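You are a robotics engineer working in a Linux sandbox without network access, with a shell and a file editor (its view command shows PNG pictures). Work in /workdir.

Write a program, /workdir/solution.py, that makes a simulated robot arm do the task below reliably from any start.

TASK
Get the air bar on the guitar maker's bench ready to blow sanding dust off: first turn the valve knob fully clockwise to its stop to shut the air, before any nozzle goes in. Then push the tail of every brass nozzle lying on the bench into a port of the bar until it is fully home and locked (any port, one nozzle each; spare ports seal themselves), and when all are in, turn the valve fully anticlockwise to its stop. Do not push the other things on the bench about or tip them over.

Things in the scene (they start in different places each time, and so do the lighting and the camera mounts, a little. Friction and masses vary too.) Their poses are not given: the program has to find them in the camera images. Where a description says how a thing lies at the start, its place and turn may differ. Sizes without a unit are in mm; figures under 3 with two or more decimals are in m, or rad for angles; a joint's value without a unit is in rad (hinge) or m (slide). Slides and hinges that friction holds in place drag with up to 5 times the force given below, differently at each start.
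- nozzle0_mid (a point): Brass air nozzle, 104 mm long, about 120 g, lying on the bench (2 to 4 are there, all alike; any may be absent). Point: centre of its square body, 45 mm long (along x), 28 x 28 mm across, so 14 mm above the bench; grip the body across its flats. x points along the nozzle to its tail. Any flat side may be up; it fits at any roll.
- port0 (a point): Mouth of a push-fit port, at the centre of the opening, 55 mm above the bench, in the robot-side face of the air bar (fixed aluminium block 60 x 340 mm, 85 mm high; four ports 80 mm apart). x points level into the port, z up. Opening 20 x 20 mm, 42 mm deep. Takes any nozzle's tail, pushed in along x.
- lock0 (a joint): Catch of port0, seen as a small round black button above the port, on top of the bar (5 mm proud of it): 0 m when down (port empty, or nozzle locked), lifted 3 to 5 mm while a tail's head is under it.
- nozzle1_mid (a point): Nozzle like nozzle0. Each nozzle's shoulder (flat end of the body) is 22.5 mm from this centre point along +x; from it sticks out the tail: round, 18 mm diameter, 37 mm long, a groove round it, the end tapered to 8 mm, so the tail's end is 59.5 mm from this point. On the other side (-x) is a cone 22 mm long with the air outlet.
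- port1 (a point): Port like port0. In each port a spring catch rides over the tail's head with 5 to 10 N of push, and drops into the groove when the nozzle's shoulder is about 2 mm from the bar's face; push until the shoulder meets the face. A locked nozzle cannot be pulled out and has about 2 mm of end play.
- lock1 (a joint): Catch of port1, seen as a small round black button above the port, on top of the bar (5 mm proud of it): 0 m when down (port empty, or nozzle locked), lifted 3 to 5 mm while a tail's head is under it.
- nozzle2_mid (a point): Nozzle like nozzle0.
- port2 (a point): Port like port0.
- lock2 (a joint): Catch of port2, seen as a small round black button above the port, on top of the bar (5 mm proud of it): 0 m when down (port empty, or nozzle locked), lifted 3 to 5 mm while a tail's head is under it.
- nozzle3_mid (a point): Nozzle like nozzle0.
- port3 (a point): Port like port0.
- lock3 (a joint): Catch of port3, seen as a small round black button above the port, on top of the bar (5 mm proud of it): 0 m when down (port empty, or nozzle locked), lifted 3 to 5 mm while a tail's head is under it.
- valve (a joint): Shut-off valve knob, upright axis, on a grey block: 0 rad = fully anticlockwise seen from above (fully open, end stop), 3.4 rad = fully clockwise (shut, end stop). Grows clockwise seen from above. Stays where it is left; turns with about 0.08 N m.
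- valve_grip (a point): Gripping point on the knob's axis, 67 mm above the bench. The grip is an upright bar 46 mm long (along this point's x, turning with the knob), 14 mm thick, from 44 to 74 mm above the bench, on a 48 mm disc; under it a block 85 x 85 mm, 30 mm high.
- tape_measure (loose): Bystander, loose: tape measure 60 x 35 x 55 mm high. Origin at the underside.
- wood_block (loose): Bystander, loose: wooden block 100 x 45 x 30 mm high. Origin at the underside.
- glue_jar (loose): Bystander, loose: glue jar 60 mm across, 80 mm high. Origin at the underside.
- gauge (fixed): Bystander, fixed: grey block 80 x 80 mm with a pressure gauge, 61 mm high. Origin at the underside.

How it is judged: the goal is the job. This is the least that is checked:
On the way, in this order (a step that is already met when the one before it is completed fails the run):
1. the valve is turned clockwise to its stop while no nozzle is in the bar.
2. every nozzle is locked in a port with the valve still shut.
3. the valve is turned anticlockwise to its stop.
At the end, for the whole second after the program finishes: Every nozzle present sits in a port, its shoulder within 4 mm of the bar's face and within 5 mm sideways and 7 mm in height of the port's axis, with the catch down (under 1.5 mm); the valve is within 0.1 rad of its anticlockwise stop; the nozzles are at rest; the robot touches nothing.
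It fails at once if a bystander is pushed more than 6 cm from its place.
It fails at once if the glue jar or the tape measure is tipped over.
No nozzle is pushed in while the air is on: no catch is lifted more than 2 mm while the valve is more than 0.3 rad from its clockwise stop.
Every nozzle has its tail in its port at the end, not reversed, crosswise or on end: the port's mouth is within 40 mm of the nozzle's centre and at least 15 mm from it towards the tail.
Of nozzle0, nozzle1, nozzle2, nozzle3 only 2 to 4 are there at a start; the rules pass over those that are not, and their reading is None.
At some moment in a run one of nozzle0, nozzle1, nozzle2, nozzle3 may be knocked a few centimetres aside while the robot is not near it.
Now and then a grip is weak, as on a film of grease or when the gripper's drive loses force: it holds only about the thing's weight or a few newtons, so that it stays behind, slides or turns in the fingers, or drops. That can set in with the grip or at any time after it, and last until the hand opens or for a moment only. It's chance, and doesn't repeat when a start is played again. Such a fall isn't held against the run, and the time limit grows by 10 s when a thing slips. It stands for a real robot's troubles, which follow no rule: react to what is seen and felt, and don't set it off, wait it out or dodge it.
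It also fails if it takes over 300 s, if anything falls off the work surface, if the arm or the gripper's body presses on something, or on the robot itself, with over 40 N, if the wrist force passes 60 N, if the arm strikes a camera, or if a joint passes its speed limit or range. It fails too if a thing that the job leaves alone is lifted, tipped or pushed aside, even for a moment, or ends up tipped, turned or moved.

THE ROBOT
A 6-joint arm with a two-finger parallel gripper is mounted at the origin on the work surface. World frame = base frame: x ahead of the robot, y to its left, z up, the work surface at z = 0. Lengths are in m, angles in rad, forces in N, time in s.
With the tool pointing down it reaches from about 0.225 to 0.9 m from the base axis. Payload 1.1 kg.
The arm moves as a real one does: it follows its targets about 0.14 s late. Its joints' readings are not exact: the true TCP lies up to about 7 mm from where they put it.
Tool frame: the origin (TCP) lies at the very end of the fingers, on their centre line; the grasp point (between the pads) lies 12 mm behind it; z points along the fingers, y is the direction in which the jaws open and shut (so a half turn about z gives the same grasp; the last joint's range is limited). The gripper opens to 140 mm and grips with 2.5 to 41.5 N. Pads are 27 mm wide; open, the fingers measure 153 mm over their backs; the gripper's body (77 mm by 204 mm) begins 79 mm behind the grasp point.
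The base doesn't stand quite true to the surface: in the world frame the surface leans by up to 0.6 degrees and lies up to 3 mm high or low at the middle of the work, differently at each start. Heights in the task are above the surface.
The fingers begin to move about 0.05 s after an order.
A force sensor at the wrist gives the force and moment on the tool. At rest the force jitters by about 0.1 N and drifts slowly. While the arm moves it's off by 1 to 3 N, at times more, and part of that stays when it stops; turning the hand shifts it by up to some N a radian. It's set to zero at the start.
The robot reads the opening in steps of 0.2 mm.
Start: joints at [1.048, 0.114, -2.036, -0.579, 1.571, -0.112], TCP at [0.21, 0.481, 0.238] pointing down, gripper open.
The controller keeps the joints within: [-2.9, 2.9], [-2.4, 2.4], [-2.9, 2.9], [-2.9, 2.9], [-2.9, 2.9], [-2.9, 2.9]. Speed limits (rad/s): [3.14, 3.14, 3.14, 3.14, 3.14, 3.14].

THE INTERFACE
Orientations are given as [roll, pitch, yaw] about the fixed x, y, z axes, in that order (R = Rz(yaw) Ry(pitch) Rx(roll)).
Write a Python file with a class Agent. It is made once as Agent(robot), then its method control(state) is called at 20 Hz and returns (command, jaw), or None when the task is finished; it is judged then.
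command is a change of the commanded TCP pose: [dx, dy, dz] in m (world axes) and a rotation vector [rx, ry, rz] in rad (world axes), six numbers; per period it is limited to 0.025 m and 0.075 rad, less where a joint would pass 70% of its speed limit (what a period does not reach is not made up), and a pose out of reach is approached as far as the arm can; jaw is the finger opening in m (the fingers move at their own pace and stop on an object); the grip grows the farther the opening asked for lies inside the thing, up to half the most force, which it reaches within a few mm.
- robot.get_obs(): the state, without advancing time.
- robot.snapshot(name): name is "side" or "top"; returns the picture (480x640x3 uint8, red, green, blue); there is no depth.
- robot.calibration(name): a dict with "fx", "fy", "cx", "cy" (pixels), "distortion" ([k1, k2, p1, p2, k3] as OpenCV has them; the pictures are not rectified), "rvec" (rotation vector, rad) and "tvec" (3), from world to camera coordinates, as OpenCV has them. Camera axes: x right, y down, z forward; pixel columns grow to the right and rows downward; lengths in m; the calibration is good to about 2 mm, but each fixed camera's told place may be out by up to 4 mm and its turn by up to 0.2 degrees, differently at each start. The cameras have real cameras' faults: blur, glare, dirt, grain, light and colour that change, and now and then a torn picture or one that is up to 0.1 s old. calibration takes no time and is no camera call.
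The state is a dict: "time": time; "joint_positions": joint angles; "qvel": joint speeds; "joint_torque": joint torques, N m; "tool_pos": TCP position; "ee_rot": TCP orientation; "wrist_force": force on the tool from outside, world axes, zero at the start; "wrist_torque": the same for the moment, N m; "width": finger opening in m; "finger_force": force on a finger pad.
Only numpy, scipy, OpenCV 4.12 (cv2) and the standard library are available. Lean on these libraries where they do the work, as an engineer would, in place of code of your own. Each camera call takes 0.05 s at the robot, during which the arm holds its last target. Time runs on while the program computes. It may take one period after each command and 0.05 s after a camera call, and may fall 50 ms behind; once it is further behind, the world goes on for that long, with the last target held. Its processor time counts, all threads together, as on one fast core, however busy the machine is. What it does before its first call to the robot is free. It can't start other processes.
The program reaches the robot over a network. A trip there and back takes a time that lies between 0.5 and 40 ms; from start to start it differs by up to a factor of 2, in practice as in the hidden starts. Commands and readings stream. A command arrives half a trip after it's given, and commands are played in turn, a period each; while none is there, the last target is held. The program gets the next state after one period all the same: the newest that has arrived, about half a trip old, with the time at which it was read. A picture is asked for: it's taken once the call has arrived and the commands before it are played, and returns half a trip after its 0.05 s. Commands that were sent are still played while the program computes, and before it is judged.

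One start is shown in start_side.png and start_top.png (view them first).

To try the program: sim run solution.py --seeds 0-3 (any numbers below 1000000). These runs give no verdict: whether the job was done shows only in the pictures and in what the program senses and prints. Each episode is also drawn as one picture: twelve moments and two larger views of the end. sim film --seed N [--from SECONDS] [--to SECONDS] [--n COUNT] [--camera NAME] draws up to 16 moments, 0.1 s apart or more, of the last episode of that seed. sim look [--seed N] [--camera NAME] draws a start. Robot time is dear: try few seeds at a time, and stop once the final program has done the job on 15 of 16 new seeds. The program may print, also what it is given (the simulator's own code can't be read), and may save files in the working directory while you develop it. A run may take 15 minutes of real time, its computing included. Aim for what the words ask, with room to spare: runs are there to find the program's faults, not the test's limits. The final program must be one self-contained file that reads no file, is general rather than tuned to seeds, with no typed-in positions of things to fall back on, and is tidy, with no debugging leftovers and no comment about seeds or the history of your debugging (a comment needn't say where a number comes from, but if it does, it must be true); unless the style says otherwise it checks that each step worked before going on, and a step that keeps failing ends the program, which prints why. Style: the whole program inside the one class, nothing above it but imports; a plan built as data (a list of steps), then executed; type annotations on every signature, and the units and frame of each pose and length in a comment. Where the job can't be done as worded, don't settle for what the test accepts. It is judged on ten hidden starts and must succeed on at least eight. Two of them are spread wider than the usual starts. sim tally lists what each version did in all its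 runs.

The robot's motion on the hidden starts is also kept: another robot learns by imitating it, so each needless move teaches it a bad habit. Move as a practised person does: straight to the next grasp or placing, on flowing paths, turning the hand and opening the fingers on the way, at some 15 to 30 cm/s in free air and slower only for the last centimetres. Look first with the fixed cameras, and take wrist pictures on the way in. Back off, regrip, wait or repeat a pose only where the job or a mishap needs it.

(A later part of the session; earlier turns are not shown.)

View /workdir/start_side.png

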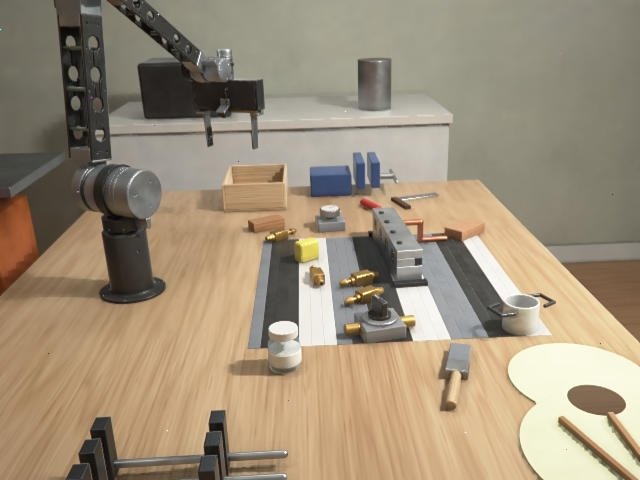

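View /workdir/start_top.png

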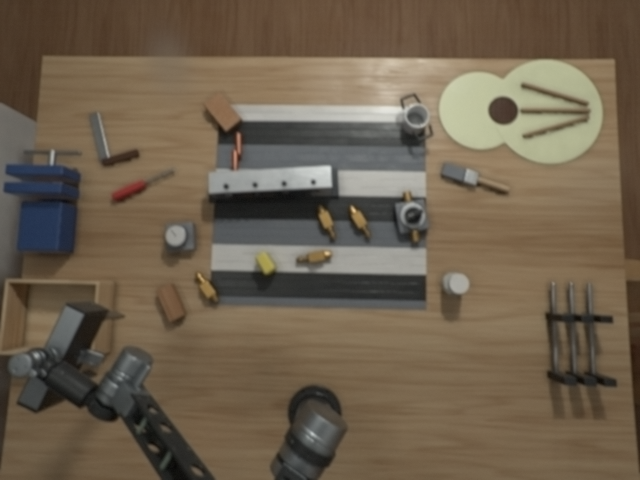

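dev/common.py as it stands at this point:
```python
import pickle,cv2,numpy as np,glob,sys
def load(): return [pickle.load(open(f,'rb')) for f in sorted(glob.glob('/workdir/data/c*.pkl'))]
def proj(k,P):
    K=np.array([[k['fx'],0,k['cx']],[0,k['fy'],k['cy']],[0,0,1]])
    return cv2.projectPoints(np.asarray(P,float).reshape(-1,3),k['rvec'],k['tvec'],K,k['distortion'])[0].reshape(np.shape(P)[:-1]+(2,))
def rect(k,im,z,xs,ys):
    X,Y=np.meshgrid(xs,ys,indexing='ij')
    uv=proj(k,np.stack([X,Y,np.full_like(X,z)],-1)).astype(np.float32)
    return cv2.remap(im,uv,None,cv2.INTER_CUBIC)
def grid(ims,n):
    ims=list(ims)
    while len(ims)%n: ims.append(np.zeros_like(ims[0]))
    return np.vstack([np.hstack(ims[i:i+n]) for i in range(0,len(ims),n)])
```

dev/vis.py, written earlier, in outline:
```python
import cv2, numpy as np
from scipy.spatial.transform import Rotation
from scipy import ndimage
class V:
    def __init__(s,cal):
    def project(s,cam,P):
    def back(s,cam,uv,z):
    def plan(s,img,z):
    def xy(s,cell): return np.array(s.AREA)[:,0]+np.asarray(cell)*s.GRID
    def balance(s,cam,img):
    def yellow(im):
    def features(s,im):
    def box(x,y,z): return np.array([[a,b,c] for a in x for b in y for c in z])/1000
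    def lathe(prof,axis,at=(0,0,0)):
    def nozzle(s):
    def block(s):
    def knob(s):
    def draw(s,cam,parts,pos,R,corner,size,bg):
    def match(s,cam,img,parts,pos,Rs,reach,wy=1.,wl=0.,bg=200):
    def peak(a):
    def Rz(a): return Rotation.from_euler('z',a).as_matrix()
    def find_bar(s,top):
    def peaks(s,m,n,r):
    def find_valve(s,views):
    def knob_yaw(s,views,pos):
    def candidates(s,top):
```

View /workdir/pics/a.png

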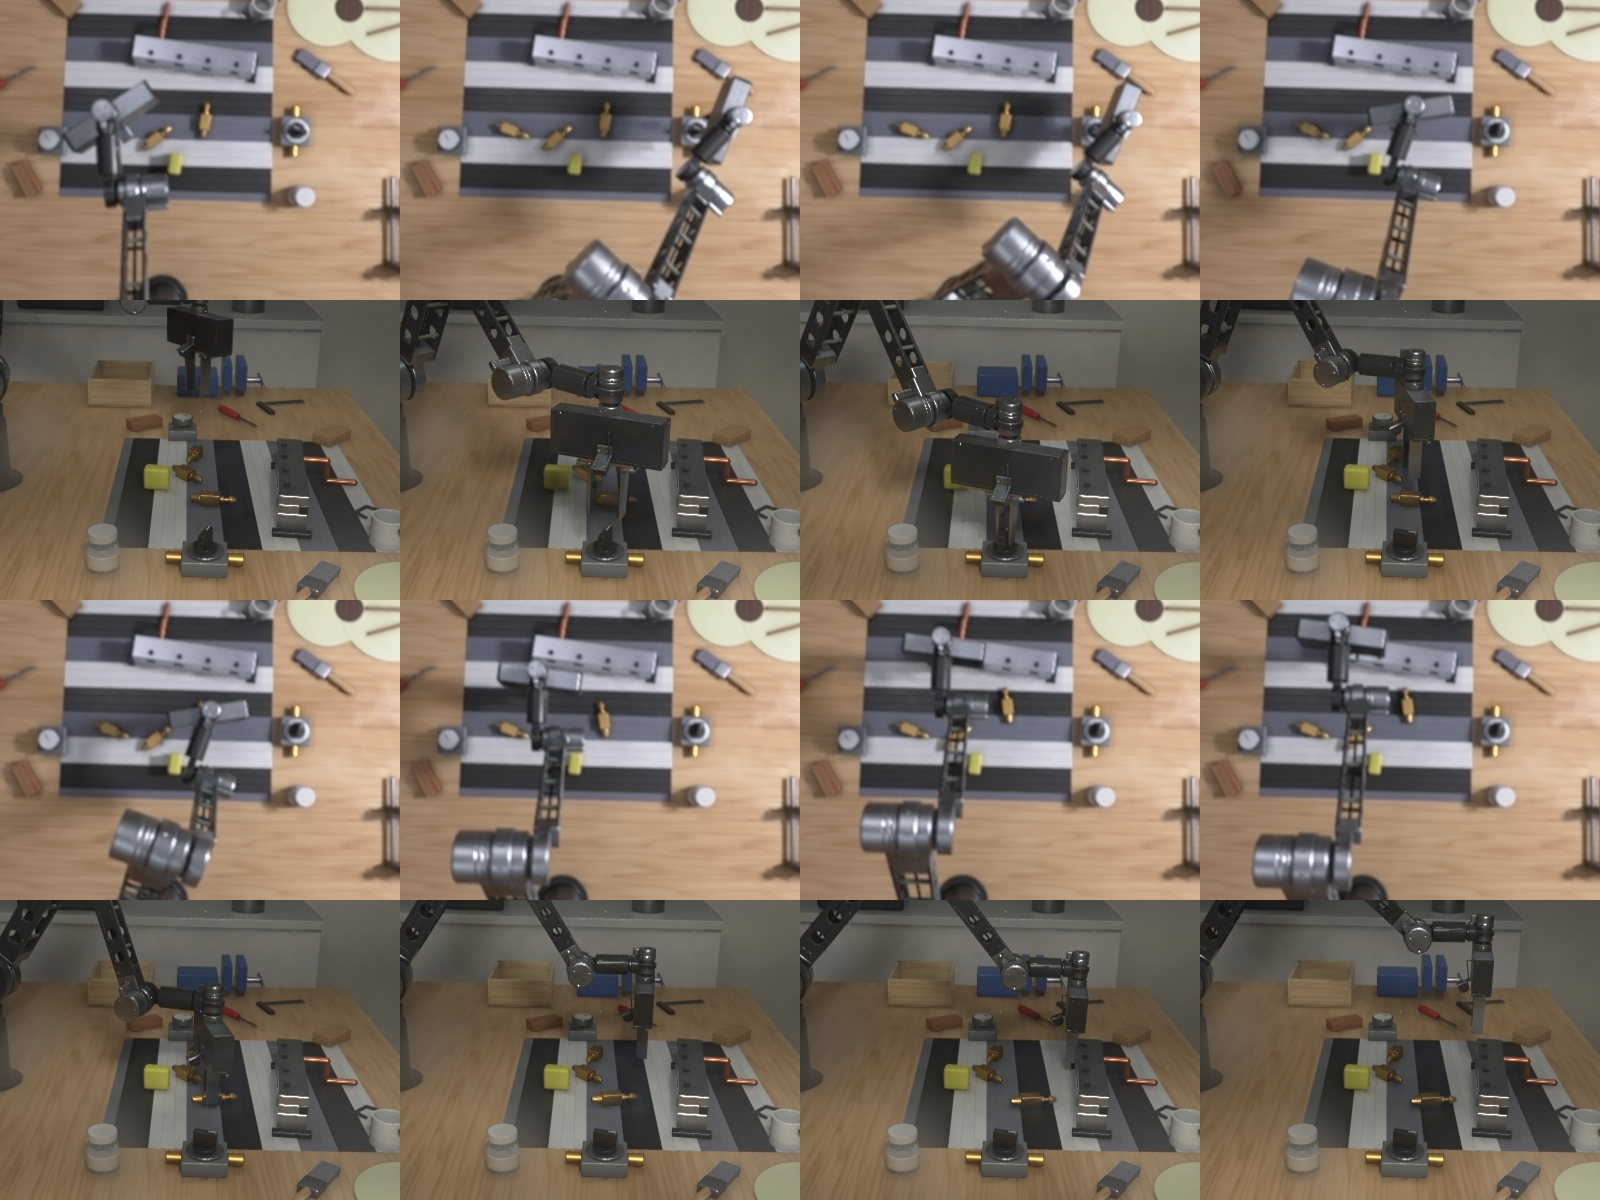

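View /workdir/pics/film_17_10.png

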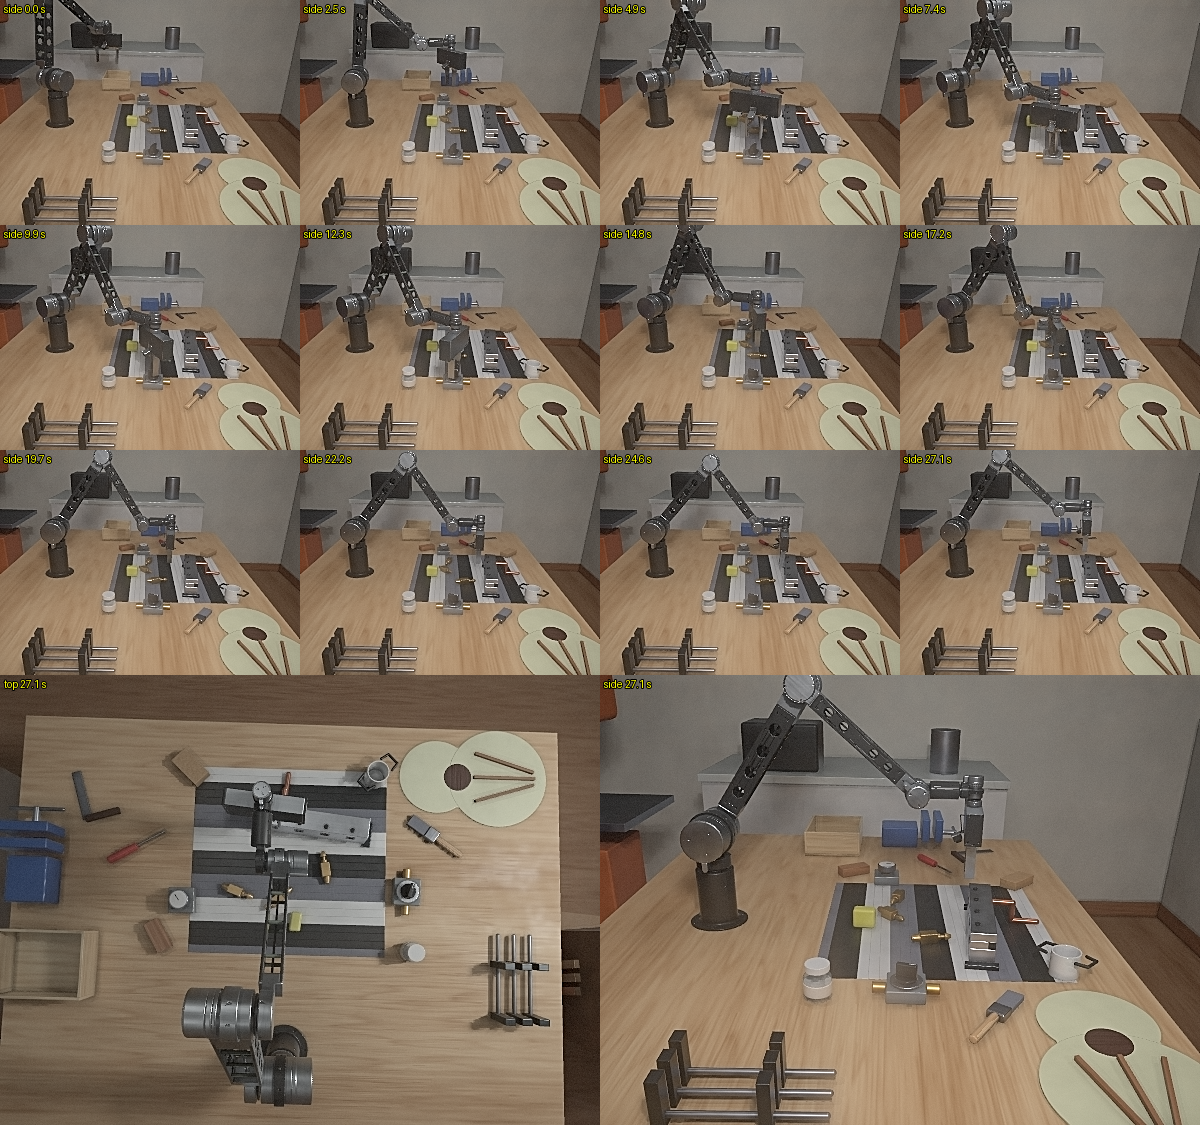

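```bash
cd /workdir; cat > dev/t4.py <<'E'
from common import *
from vis import V
D=load();acc=[];acs=[]
for d in D:
    v=V(d['cal']);top=v.balance('top',np.mean(d['top'],0));c,a,_,_=v.find_bar(top)
    X,Y=np.meshgrid(np.arange(-.06,.07,.0005),np.arange(-.2,.2,.0005),indexing='ij')
    P=np.dstack([X,Y,0*X+.085])@v.Rz(a).T+[*c,0]
    acc.append(cv2.remap(top,v.project('top',P).astype(np.float32),None,cv2.INTER_CUBIC))
m=np.mean(acc,0);pr=m[:,200:600,1].mean(1);g=np.gradient(pr)
print([(round(-60+i*.5,1),round(float(g[i]),1)) for i in range(2,258) if abs(g[i])>abs(g[i-1]) and abs(g[i])>=abs(g[i+1]) and abs(g[i])>.4])
L,Pc,cal=pickle.load(open('dev/probe.pkl','rb'))
v=V(cal);o=[]
for k in(4,6):
    s=Pc[k][0];u=v.project('side',s['tool_pos']+[0,0,.06]).astype(int)
    im=cv2.resize((Pc[k][2][u[1]-45:u[1]+45,u[0]-45:u[0]+35,::-1]*2.).clip(0,255).astype(np.uint8),None,fx=5,fy=5,interpolation=cv2.INTER_CUBIC)
    for dx in(0,-.06):
      for dz in(0,.07,.091):
        cv2.circle(im,tuple(((v.project('side',s['tool_pos']+[dx,0,dz])-u+45.5)*5).astype(int)),2,(0,0,255),-1)
    o.append(im)
cv2.imwrite('pics/a.png',np.vstack([m[::-1].clip(0,255).astype(np.uint8)[...,::-1],np.hstack(o)]))
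E
python3 dev/t4.py
```

View /workdir/pics/a.png

```text
[(-50.0, -0.5), (-36.5, -1.5), (-16.5, 3.5), (-4.5, -0.7), (6.0, 0.8), (44.5, -4.1), (65.5, -0.6), (68.0, -0.6)]
```

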